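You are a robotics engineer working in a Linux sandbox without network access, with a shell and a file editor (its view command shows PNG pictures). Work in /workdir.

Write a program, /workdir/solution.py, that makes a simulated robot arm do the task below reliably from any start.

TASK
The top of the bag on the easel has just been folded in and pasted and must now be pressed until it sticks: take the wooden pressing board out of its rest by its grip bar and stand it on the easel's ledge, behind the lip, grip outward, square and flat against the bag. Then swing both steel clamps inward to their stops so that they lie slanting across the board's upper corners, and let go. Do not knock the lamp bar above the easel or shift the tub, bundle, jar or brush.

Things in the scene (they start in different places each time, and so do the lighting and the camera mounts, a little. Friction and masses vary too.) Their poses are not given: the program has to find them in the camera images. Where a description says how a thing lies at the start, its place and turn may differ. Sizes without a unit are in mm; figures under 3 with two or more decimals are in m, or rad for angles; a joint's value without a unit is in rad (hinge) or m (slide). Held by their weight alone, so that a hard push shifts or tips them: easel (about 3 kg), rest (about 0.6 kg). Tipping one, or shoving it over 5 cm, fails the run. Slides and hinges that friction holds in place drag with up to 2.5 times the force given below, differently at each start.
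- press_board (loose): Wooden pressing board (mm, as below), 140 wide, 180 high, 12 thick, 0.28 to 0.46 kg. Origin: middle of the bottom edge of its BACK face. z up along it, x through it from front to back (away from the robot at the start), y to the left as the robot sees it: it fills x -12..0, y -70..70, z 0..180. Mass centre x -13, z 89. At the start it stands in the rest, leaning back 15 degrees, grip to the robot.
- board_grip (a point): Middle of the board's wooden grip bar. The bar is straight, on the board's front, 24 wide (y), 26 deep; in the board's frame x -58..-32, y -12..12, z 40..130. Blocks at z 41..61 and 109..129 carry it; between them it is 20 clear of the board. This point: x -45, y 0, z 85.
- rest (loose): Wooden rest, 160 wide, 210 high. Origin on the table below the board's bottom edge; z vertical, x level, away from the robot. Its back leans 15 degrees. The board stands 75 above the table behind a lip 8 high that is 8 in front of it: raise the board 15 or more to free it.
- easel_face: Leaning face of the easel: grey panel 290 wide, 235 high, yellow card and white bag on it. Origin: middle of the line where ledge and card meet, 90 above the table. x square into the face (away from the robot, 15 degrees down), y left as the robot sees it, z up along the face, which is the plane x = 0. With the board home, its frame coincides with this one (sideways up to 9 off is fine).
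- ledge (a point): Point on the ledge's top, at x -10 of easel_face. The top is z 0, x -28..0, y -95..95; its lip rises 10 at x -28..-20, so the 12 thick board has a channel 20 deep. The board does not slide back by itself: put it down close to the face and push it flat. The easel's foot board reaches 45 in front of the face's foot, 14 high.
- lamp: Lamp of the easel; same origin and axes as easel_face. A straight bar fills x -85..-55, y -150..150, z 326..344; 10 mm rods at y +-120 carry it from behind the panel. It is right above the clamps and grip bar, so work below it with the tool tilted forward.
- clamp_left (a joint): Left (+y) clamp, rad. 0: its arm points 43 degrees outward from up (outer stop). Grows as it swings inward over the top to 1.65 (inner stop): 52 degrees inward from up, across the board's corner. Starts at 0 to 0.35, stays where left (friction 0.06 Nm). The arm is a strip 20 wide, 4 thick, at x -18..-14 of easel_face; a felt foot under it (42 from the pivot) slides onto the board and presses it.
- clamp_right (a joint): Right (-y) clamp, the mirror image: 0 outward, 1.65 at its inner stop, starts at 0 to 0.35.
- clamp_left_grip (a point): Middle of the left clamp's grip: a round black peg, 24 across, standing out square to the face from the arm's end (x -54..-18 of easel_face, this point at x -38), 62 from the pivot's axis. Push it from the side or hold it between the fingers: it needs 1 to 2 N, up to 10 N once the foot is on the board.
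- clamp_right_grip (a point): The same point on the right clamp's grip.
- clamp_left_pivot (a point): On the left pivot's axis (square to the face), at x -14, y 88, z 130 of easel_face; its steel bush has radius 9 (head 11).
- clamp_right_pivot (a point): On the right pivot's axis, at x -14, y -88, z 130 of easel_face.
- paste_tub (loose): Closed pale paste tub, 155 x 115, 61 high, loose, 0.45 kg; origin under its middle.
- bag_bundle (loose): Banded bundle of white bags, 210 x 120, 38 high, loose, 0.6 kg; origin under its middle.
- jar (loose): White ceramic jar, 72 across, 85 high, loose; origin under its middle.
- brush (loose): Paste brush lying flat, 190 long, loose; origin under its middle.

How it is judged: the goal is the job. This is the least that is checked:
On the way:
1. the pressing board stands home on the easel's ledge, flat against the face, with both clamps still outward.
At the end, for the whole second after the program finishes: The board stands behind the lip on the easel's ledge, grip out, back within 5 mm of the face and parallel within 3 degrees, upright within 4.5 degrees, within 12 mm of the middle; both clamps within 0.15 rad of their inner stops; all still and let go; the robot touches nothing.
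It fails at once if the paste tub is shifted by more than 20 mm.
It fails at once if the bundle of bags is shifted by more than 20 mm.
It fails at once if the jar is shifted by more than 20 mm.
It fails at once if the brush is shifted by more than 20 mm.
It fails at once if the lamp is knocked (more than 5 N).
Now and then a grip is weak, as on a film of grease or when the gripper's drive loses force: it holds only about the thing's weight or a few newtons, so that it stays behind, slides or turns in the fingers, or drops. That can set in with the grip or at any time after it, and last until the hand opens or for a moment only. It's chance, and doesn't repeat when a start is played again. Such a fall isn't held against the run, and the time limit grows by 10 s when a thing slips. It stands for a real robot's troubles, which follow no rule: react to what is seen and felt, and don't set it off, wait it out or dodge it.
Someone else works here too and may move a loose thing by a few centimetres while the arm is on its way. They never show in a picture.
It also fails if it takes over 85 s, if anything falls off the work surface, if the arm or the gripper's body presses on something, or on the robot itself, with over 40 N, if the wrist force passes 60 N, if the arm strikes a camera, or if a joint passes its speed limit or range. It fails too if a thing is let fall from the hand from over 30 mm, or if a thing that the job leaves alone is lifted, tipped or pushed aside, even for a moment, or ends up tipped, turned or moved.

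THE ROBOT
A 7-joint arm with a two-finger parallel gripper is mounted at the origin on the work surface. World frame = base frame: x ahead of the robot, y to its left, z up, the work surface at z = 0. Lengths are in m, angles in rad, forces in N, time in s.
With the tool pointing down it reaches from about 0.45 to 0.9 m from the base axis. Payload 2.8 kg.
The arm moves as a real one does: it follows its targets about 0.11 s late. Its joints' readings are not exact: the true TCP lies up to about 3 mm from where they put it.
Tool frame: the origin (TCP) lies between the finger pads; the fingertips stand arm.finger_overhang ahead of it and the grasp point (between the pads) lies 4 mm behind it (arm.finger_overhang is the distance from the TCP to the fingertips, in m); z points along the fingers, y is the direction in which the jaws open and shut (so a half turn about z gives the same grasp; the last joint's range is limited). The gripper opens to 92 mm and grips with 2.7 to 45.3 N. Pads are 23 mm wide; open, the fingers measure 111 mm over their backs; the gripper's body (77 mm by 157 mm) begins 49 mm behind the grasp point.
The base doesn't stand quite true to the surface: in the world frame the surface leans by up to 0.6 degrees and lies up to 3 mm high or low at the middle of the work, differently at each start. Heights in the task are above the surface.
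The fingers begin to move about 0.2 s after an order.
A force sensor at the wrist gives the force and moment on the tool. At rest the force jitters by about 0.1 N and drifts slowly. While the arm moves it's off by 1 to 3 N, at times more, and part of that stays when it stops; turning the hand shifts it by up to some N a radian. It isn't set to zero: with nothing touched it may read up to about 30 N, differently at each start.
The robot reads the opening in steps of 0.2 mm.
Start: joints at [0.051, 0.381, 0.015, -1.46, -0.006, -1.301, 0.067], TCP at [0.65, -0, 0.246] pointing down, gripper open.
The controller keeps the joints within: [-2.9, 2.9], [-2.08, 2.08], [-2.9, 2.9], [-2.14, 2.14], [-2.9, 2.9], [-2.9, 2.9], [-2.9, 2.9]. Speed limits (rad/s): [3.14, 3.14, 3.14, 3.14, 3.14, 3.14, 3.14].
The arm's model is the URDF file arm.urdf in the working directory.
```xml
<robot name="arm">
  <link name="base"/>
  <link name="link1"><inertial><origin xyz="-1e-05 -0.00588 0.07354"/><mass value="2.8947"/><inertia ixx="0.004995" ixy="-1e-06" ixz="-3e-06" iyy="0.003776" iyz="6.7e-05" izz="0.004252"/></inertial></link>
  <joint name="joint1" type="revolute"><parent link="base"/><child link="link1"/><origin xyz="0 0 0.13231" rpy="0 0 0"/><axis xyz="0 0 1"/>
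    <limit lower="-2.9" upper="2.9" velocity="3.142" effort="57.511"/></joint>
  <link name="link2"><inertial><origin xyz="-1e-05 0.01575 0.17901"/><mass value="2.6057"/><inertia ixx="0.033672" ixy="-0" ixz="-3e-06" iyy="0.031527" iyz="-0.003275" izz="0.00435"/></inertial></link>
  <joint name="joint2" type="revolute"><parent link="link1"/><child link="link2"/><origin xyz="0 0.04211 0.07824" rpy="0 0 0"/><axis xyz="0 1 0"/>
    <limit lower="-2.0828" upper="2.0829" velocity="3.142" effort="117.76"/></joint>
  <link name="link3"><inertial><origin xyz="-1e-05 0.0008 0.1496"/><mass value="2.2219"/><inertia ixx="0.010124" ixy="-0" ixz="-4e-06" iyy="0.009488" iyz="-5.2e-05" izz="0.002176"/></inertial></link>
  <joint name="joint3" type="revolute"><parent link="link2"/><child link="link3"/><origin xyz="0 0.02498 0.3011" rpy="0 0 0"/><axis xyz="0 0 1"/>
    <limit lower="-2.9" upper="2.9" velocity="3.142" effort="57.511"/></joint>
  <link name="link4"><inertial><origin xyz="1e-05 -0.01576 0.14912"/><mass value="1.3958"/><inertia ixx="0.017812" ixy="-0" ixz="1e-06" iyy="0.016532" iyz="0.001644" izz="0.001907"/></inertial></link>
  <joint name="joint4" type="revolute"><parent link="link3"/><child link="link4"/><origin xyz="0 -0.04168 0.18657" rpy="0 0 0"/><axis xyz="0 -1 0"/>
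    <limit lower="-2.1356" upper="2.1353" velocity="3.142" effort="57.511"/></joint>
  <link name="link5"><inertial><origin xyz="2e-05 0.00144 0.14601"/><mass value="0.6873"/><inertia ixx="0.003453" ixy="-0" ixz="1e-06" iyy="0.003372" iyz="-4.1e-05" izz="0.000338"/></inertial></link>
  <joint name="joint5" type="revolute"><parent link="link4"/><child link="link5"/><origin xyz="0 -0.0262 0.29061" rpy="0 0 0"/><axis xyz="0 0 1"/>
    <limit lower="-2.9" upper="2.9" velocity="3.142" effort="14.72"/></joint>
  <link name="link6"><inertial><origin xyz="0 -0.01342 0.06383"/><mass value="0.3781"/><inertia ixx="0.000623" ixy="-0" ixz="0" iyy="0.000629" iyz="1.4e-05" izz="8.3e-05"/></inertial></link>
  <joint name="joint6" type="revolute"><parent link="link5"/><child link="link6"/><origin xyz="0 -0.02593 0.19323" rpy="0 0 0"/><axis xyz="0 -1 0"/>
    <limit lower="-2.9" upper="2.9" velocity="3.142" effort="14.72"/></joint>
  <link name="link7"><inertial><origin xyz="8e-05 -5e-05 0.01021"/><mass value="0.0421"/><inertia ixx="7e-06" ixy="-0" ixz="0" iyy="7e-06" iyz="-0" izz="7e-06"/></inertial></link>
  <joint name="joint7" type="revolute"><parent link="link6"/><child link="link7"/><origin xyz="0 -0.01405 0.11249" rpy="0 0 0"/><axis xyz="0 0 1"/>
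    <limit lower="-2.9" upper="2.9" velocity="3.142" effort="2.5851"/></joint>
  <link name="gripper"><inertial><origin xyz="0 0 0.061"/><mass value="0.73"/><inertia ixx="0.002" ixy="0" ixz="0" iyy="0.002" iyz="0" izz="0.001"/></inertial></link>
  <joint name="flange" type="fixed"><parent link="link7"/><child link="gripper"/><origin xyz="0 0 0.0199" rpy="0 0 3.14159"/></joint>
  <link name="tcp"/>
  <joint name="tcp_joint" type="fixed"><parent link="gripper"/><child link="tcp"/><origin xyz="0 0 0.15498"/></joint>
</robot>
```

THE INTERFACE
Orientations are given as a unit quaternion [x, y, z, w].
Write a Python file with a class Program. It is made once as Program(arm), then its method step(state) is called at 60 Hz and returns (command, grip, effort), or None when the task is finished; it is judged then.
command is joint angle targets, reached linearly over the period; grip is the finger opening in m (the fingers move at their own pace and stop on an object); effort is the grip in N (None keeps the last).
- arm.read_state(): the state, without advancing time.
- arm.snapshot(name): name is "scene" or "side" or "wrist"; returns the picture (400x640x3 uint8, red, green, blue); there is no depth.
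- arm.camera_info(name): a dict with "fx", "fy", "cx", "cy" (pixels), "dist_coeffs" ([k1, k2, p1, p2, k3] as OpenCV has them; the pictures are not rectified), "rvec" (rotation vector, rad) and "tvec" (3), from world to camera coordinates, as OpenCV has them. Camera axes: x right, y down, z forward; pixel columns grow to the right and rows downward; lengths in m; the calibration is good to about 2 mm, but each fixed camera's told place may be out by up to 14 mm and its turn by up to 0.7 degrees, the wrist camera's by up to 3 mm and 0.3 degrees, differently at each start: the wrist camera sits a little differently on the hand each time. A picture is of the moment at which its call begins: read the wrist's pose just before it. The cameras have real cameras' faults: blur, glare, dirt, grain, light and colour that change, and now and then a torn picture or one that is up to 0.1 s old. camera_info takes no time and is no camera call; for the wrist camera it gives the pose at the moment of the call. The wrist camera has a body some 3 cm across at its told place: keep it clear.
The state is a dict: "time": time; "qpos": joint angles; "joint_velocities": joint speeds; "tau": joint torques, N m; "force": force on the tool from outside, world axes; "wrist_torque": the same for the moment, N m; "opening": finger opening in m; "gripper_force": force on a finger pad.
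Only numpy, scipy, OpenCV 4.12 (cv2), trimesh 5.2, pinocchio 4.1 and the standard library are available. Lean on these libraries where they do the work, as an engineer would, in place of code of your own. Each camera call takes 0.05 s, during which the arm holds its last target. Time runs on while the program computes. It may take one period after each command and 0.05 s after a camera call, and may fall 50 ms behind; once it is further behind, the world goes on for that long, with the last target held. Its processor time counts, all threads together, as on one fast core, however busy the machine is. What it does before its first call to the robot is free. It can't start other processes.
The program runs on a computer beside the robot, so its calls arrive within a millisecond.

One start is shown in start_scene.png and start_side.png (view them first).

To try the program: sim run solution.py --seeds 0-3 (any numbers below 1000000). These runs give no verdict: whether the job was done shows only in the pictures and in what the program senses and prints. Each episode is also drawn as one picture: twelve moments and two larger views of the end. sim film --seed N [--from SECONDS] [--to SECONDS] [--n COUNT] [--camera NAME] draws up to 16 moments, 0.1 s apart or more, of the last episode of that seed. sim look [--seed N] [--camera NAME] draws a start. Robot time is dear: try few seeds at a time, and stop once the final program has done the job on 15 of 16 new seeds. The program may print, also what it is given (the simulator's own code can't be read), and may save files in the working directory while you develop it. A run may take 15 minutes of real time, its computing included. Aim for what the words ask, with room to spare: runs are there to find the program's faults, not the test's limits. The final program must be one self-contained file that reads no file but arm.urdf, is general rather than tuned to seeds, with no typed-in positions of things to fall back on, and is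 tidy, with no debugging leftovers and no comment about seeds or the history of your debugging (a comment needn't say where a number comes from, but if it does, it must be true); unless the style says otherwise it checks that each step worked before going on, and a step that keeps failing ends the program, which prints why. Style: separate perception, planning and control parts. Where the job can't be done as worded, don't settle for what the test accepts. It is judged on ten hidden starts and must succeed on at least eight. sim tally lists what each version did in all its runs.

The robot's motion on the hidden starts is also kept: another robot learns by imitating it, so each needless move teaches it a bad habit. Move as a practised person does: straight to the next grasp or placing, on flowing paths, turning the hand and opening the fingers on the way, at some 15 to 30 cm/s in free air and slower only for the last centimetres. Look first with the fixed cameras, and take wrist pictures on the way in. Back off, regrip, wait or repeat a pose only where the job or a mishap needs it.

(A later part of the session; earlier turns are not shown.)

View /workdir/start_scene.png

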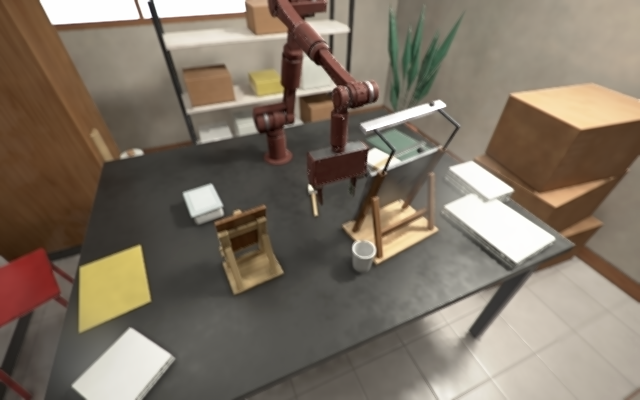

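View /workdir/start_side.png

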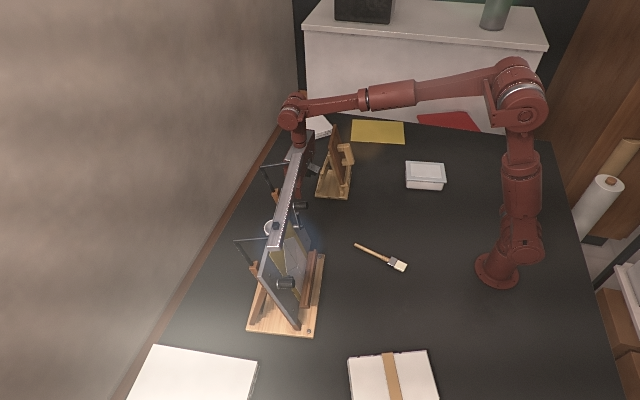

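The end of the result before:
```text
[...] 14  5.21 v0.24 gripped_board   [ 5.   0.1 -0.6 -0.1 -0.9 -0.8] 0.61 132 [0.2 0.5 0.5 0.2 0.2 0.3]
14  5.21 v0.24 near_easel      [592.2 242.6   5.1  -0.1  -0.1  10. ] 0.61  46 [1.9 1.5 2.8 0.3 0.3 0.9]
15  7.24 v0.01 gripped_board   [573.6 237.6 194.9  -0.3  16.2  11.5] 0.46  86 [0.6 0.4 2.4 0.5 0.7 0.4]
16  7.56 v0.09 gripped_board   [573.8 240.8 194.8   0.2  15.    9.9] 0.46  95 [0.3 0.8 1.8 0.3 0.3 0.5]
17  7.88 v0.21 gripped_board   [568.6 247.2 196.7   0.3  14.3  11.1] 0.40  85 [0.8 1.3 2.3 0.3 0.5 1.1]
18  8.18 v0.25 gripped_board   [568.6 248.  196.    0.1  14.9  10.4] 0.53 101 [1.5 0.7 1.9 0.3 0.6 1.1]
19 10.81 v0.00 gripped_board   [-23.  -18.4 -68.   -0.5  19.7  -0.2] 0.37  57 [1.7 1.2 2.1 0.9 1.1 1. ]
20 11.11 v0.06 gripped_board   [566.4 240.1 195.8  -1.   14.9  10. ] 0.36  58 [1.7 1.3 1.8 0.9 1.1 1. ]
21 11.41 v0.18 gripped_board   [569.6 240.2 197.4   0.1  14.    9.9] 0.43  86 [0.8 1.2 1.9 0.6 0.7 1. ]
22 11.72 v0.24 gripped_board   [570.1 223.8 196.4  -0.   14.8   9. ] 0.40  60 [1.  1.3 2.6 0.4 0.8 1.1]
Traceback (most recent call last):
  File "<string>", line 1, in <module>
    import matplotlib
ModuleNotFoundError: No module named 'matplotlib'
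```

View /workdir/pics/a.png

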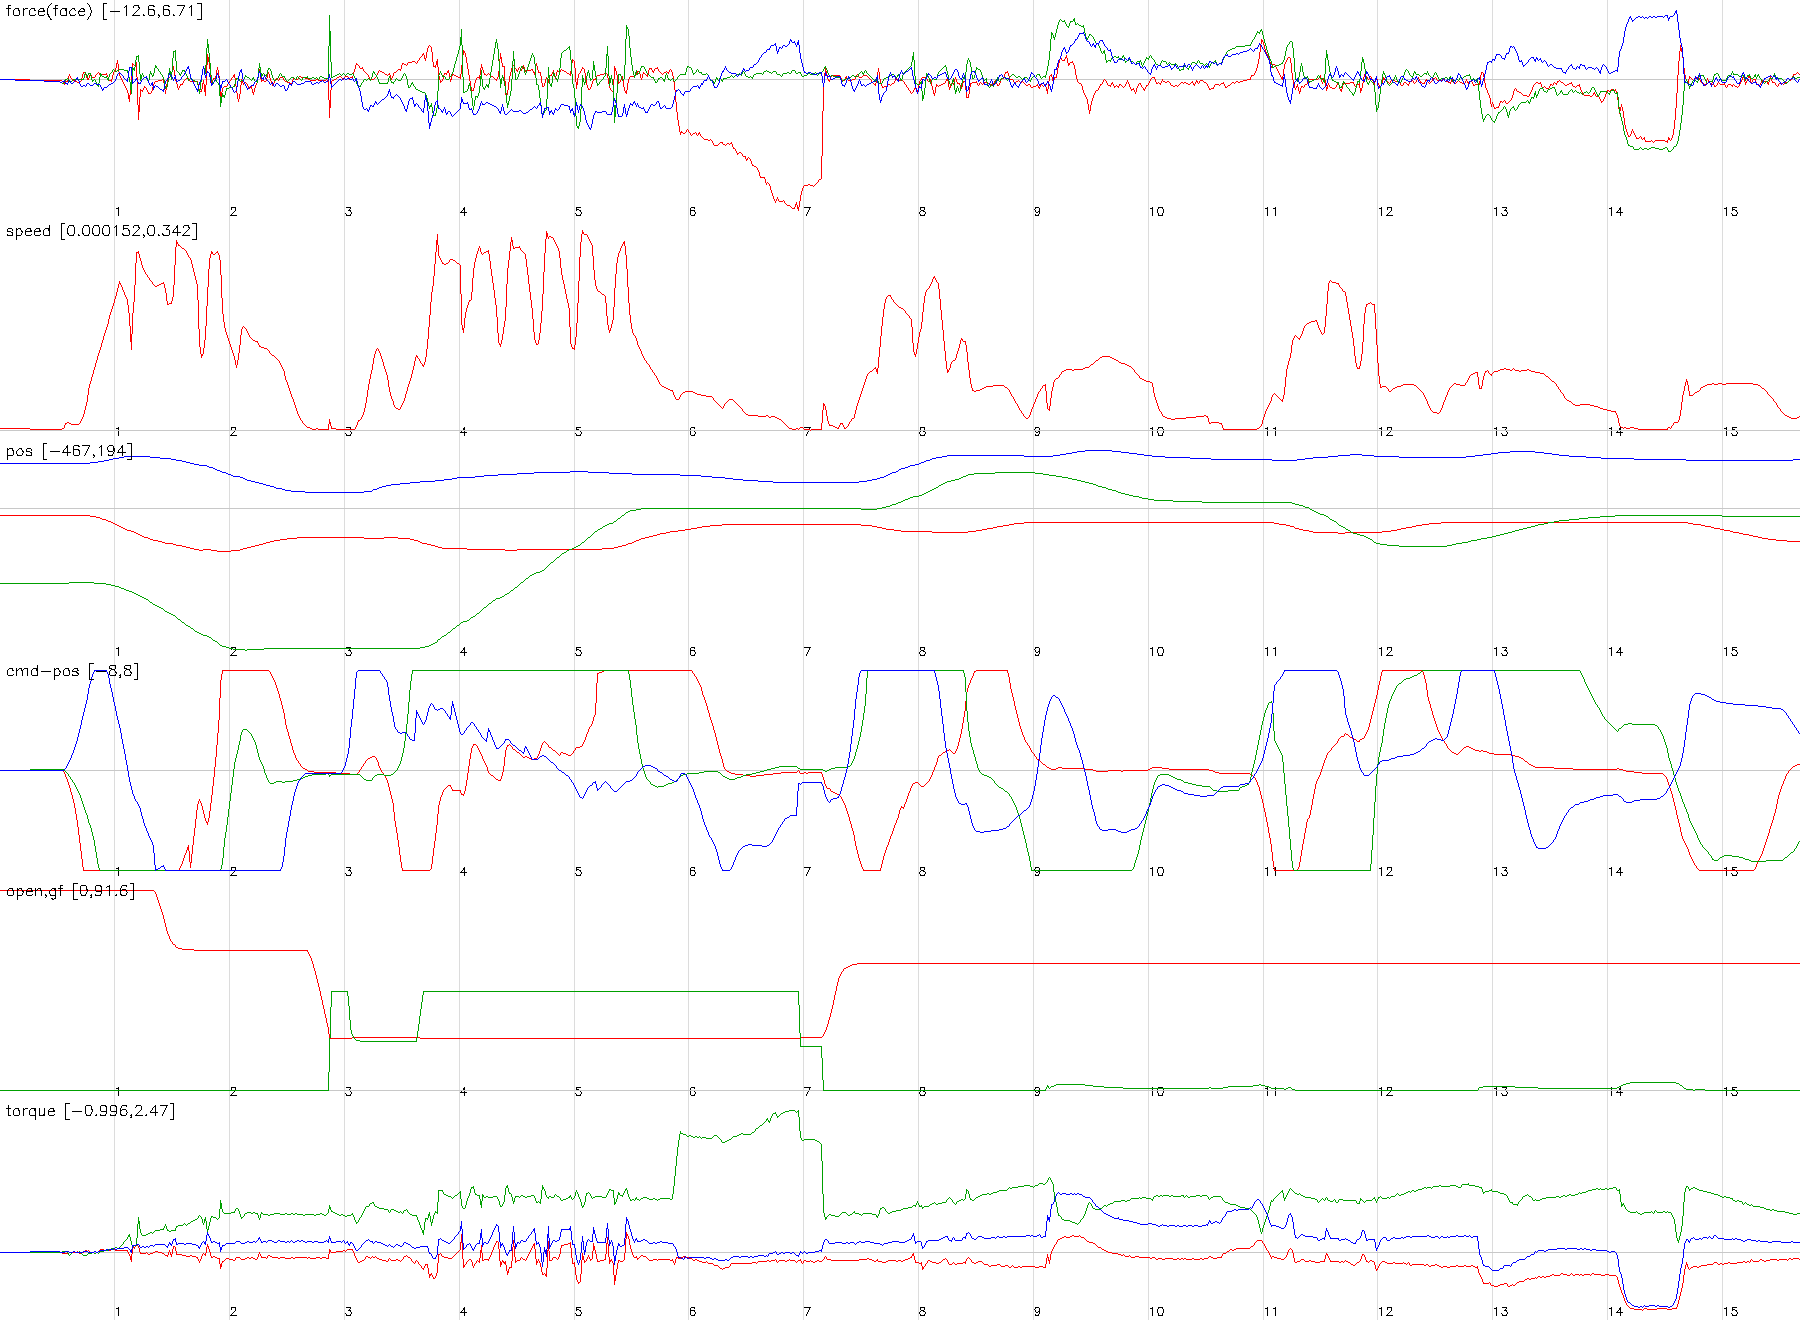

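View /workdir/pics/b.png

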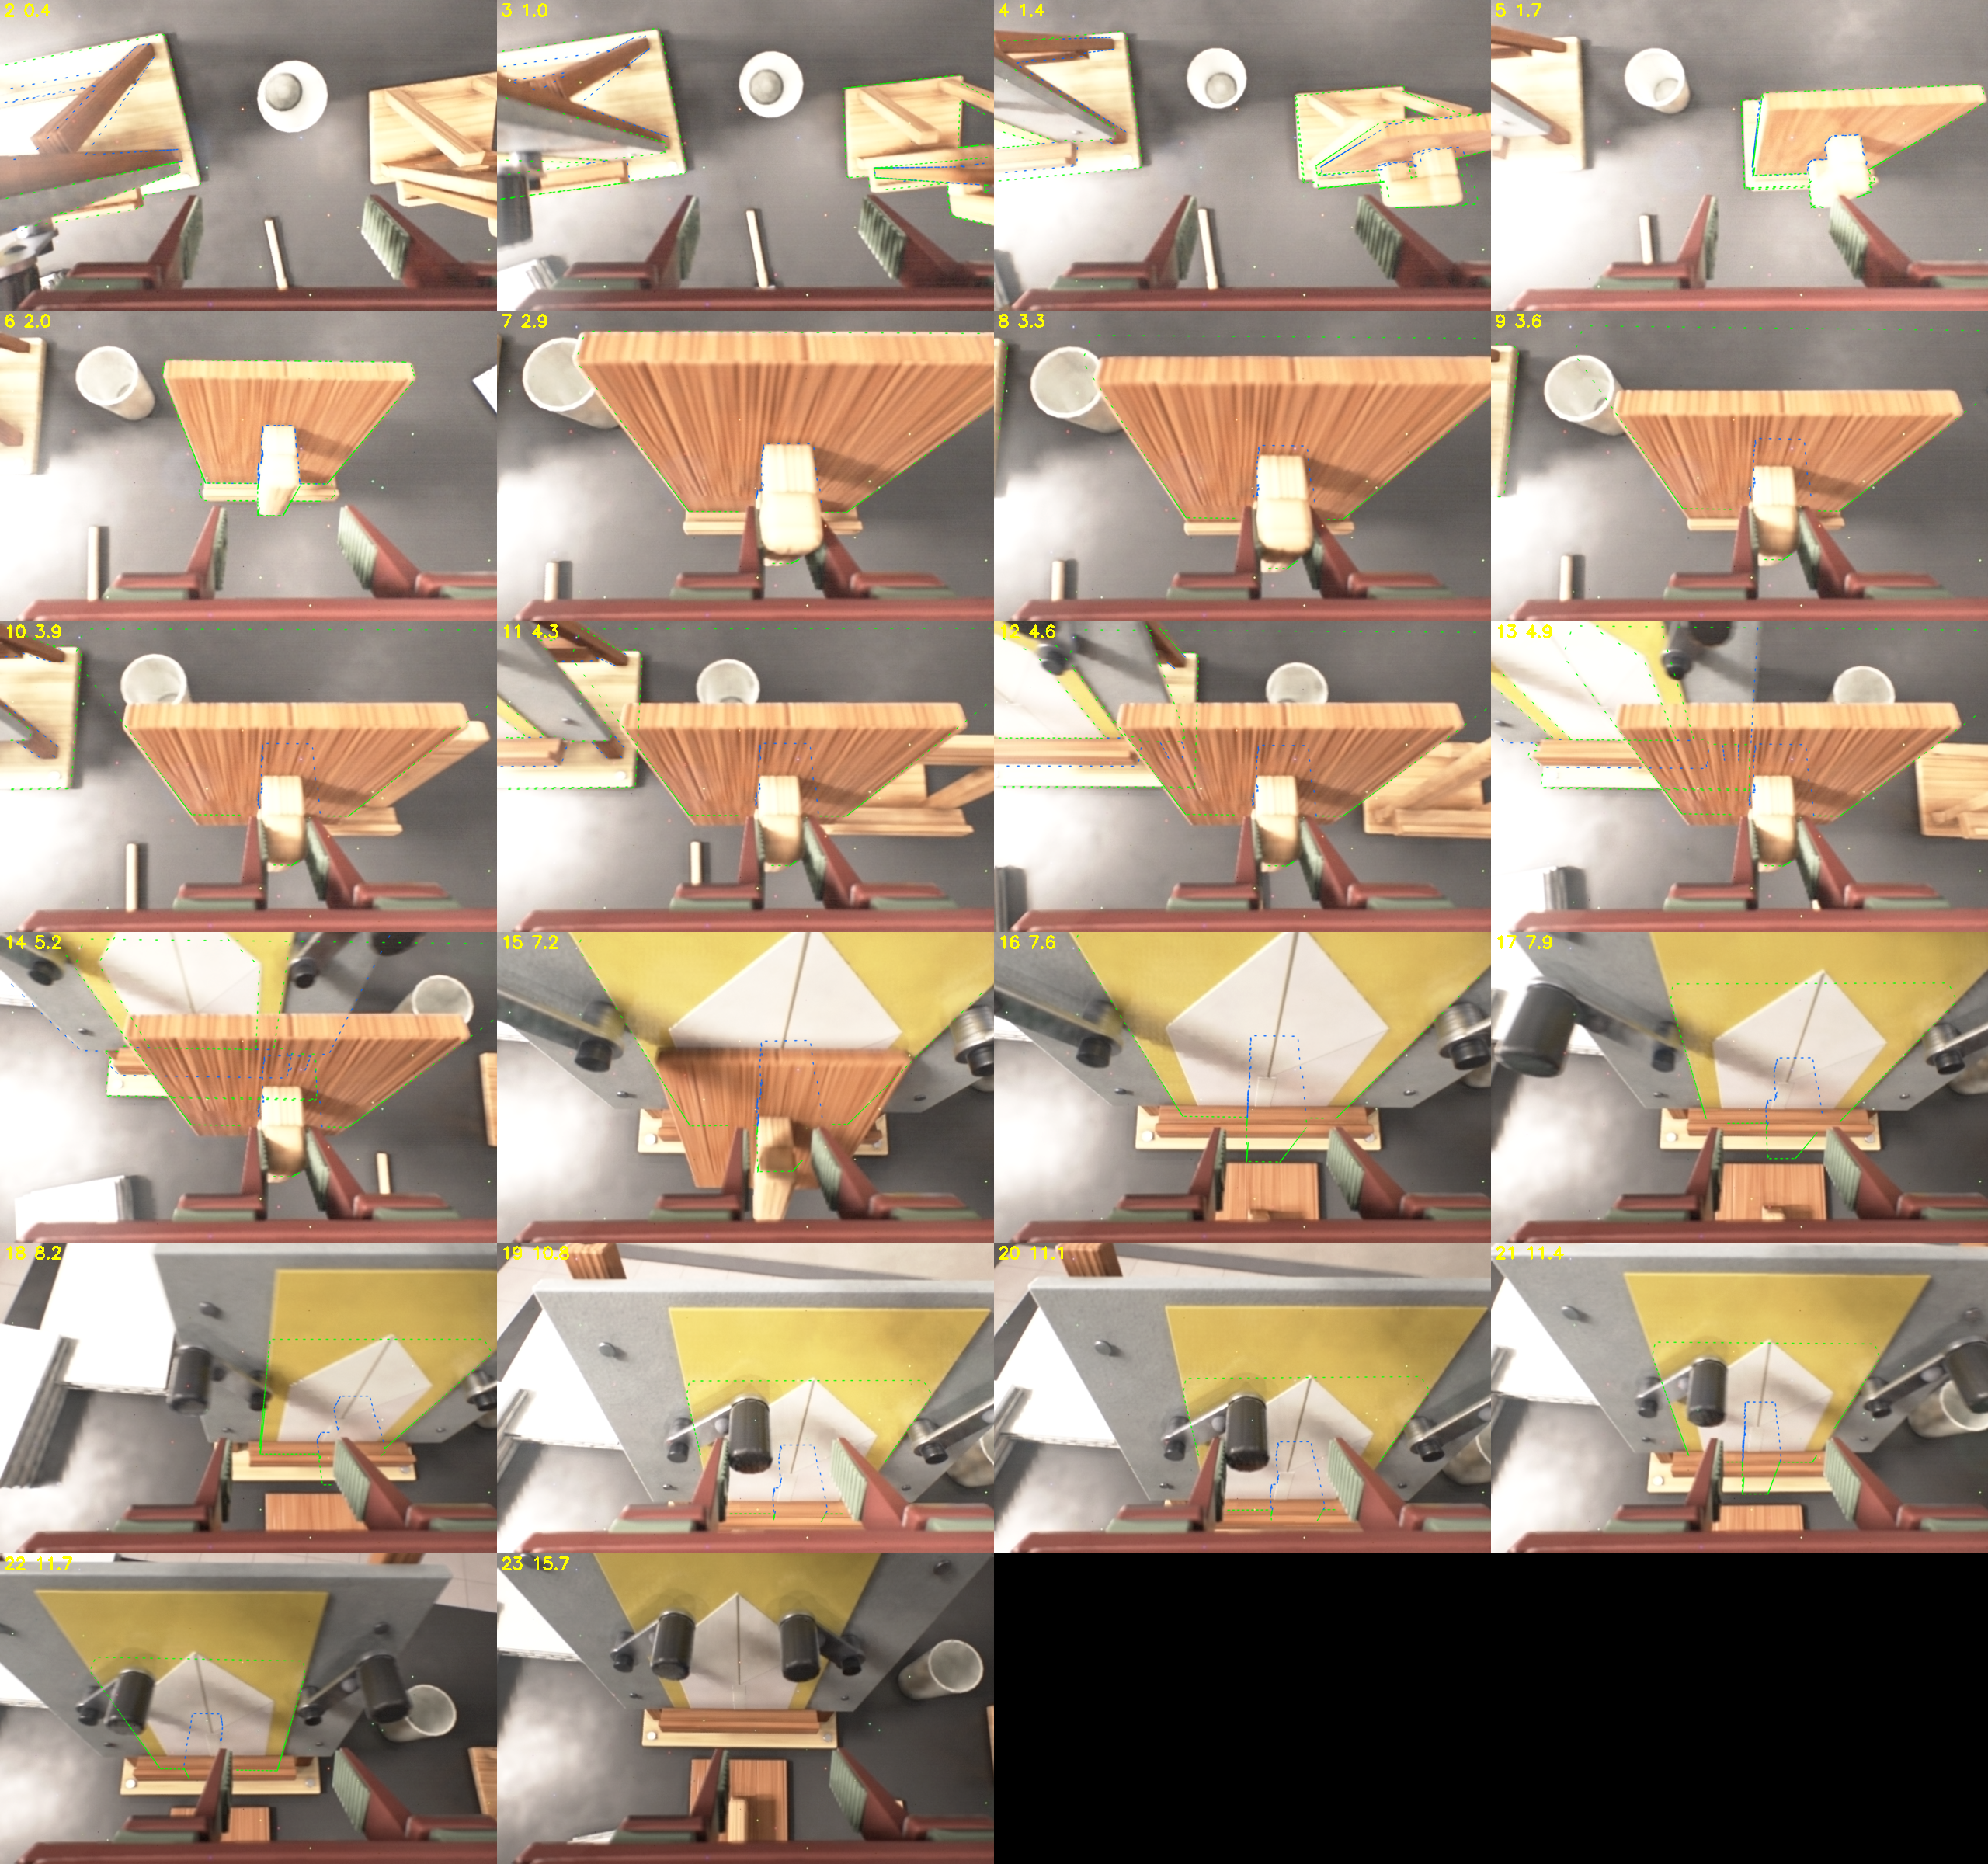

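```bash
cd /workdir; python3 dev/ana.py 1987.68
```

View /workdir/pics/a.png

View /workdir/pics/b.png

```text
 2  0.46 v0.00 near_easel      [547.8 247.2   0.   -0.    0.   -8.2] 0.65  89 [0.6 1.1 1.7 0.3 0.3 0.3]
 3  1.04 v0.23 near_rest       [ 566.2 -166.1    2.2   -0.    -0.1    1.8] 0.61 141 [0.5 1.  1.7 0.3 0.2 0.4]
 3  1.04 v0.23 standing_board  [ 566.1 -162.1    1.6   -0.1    0.     2. ] 0.46  16 [2.3 2.  2.8 0.4 0.4 1.3]
 3  1.04 v0.23 near_rest       [ 566.2 -165.     2.6   -0.    -0.1    1.8] 0.61 143 [0.5 1.  1.8 0.3 0.2 0.4]
 3  1.04 v0.23 standing_board  [ 566.1 -161.4    1.5   -0.1    0.     2. ] 0.36  17 [2.4 3.  2.7 0.4 0.5 1.3]
 3  1.04 v0.23 near_easel      [552.2 244.8   0.3  -0.    0.1  -8.2] 0.60 144 [0.4 0.9 2.5 0.3 0.2 0.2]
 4  1.36 v0.24 near_rest       [ 562.7 -162.9    1.6   -0.1    0.1    2.9] 0.62 175 [0.7 0.8 1.9 0.3 0.2 0.4]
 4  1.36 v0.24 standing_board  [ 563.  -162.4    1.6   -0.1    0.4    2.2] 0.75  72 [1.3 1.6 2.7 0.4 0.3 0.4]
 4  1.36 v0.24 near_easel      [550.4 244.9   2.5  -0.1   0.2  -8.2] 0.70 165 [0.5 0.9 1.7 0.3 0.2 0.3]
 5  1.66 v0.29 near_rest       [ 563.2 -161.9   -0.7   -0.2    0.4    2.1] 0.63 100 [0.9 0.8 1.2 0.2 0.2 0.4]
 5  1.66 v0.29 standing_board  [ 563.6 -161.8   -2.8   -0.2    0.4    1.9] 0.82 100 [1.4 1.  1.1 0.3 0.4 0.3]
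 6  1.98 v0.18 near_rest       [ 562.6 -160.1   -3.    -0.2    0.6    1.1] 0.75 127 [0.6 0.8 0.8 0.2 0.2 0.3]
 6  1.98 v0.18 standing_board  [ 563.  -160.3   -3.5   -0.3    0.5    1.1] 0.81 135 [1.1 0.7 0.6 0.2 0.3 0.3]
 7  2.84 v0.01 gripped_board   [-0.6  1.7 -1.   0.2 -0.2 -0.1] 0.85 131 [0.2 0.5 0.2 0.2 0.2 0.3]
 8  3.26 v0.14 gripped_board   [-0.7  1.8 -1.1  0.   0.2 -0.2] 0.77 132 [0.2 0.4 0.2 0.2 0.2 0.2]
 8  3.26 v0.14 near_easel      [548.8 246.    1.1  -0.1   0.1  -8.3] 0.83  34 [1.3 1.5 1.8 0.3 0.3 0.6]
 9  3.58 v0.12 gripped_board   [-0.7  1.9 -1.2  0.   0.2 -0.3] 0.80 133 [0.2 0.4 0.2 0.2 0.2 0.2]
 9  3.58 v0.12 near_easel      [548.8 246.    1.3  -0.1   0.1  -8.3] 0.77  43 [1.2 1.5 1.8 0.3 0.3 0.5]
10  3.89 v0.26 gripped_board   [-1.3  1.3 -0.5  0.   0.2 -0.3] 0.84 132 [0.2 0.4 0.2 0.2 0.2 0.2]
10  3.89 v0.26 near_easel      [546.2 257.9   4.   -0.2   0.1  -8.2] 0.67  76 [1.1 1.6 2.1 0.3 0.3 0.5]
11  4.21 v0.27 gripped_board   [-1.4  1.5 -0.3 -0.   0.1 -0.3] 0.81 131 [0.2 0.4 0.2 0.2 0.2 0.2]
11  4.21 v0.27 near_easel      [548.  244.9   0.7  -0.    0.2  -8.1] 0.80 100 [0.5 1.5 2.5 0.3 0.3 0.4]
12  4.53 v0.26 gripped_board   [-1.4  1.2 -0.4  0.   0.1 -0.2] 0.73 131 [0.2 0.5 0.3 0.2 0.2 0.2]
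12  4.53 v0.26 near_easel      [548.8 245.3   1.6  -0.1   0.3  -8.2] 0.86 103 [0.4 1.7 2.3 0.3 0.3 0.3]
13  4.84 v0.26 gripped_board   [-1.4  1.3 -0.4  0.1 -0.  -0.2] 0.78 131 [0.2 0.4 0.2 0.2 0.2 0.2]
13  4.84 v0.26 near_easel      [550.1 255.1   4.8  -0.3   0.3  -8.5] 0.89  86 [0.9 1.7 2.  0.2 0.3 0.5]
14  5.16 v0.24 gripped_board   [-0.9  1.6 -1.   0.   0.2 -0.1] 0.73 132 [0.2 0.5 0.3 0.2 0.2 0.2]
14  5.16 v0.24 near_easel      [551.4 247.    1.6  -0.1   0.3  -8.2] 0.78  38 [1.6 1.3 2.2 0.3 0.3 0.7]
15  7.61 v0.01 gripped_board   [534.4 250.3 190.3  -0.1  15.4  -8. ] 0.62  95 [0.3 0.4 0.8 0.3 0.3 0.3]
16  7.92 v0.09 gripped_board   [534.2 250.9 190.1  -0.3  15.4  -8.3] 0.66 117 [0.2 0.2 0.8 0.3 0.3 0.2]
17  8.24 v0.21 gripped_board   [532.  255.6 191.   -0.1  14.6  -8.4] 0.57  90 [0.5 0.5 0.8 0.3 0.5 0.5]
18  8.54 v0.21 gripped_board   [532.8 260.9 195.3  -0.4  15.4  -8.3] 0.65  97 [1.  0.5 1.  0.3 0.7 0.6]
19 11.18 v0.00 gripped_board   [-25.4 -15.1 -71.8   0.1  20.5  -0.5] 0.59  54 [1.3 0.7 1.1 0.6 1.  0.8]
20 11.49 v0.06 gripped_board   [-16.8 -14.2 -67.5  -0.3  17.2  -0. ] 0.58  58 [1.6 0.5 1.1 0.6 1.2 0.8]
21 11.79 v0.19 gripped_board   [526.2 248.7 189.4  -0.7  13.5  -8.2] 0.56  92 [0.8 0.4 1.5 0.5 0.6 0.5]
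22 12.11 v0.23 gripped_board   [530.2 248.7 190.4  -1.   13.   -7.5] 0.32  76 [1.4 1.1 2.  0.7 1.1 1. ]
```

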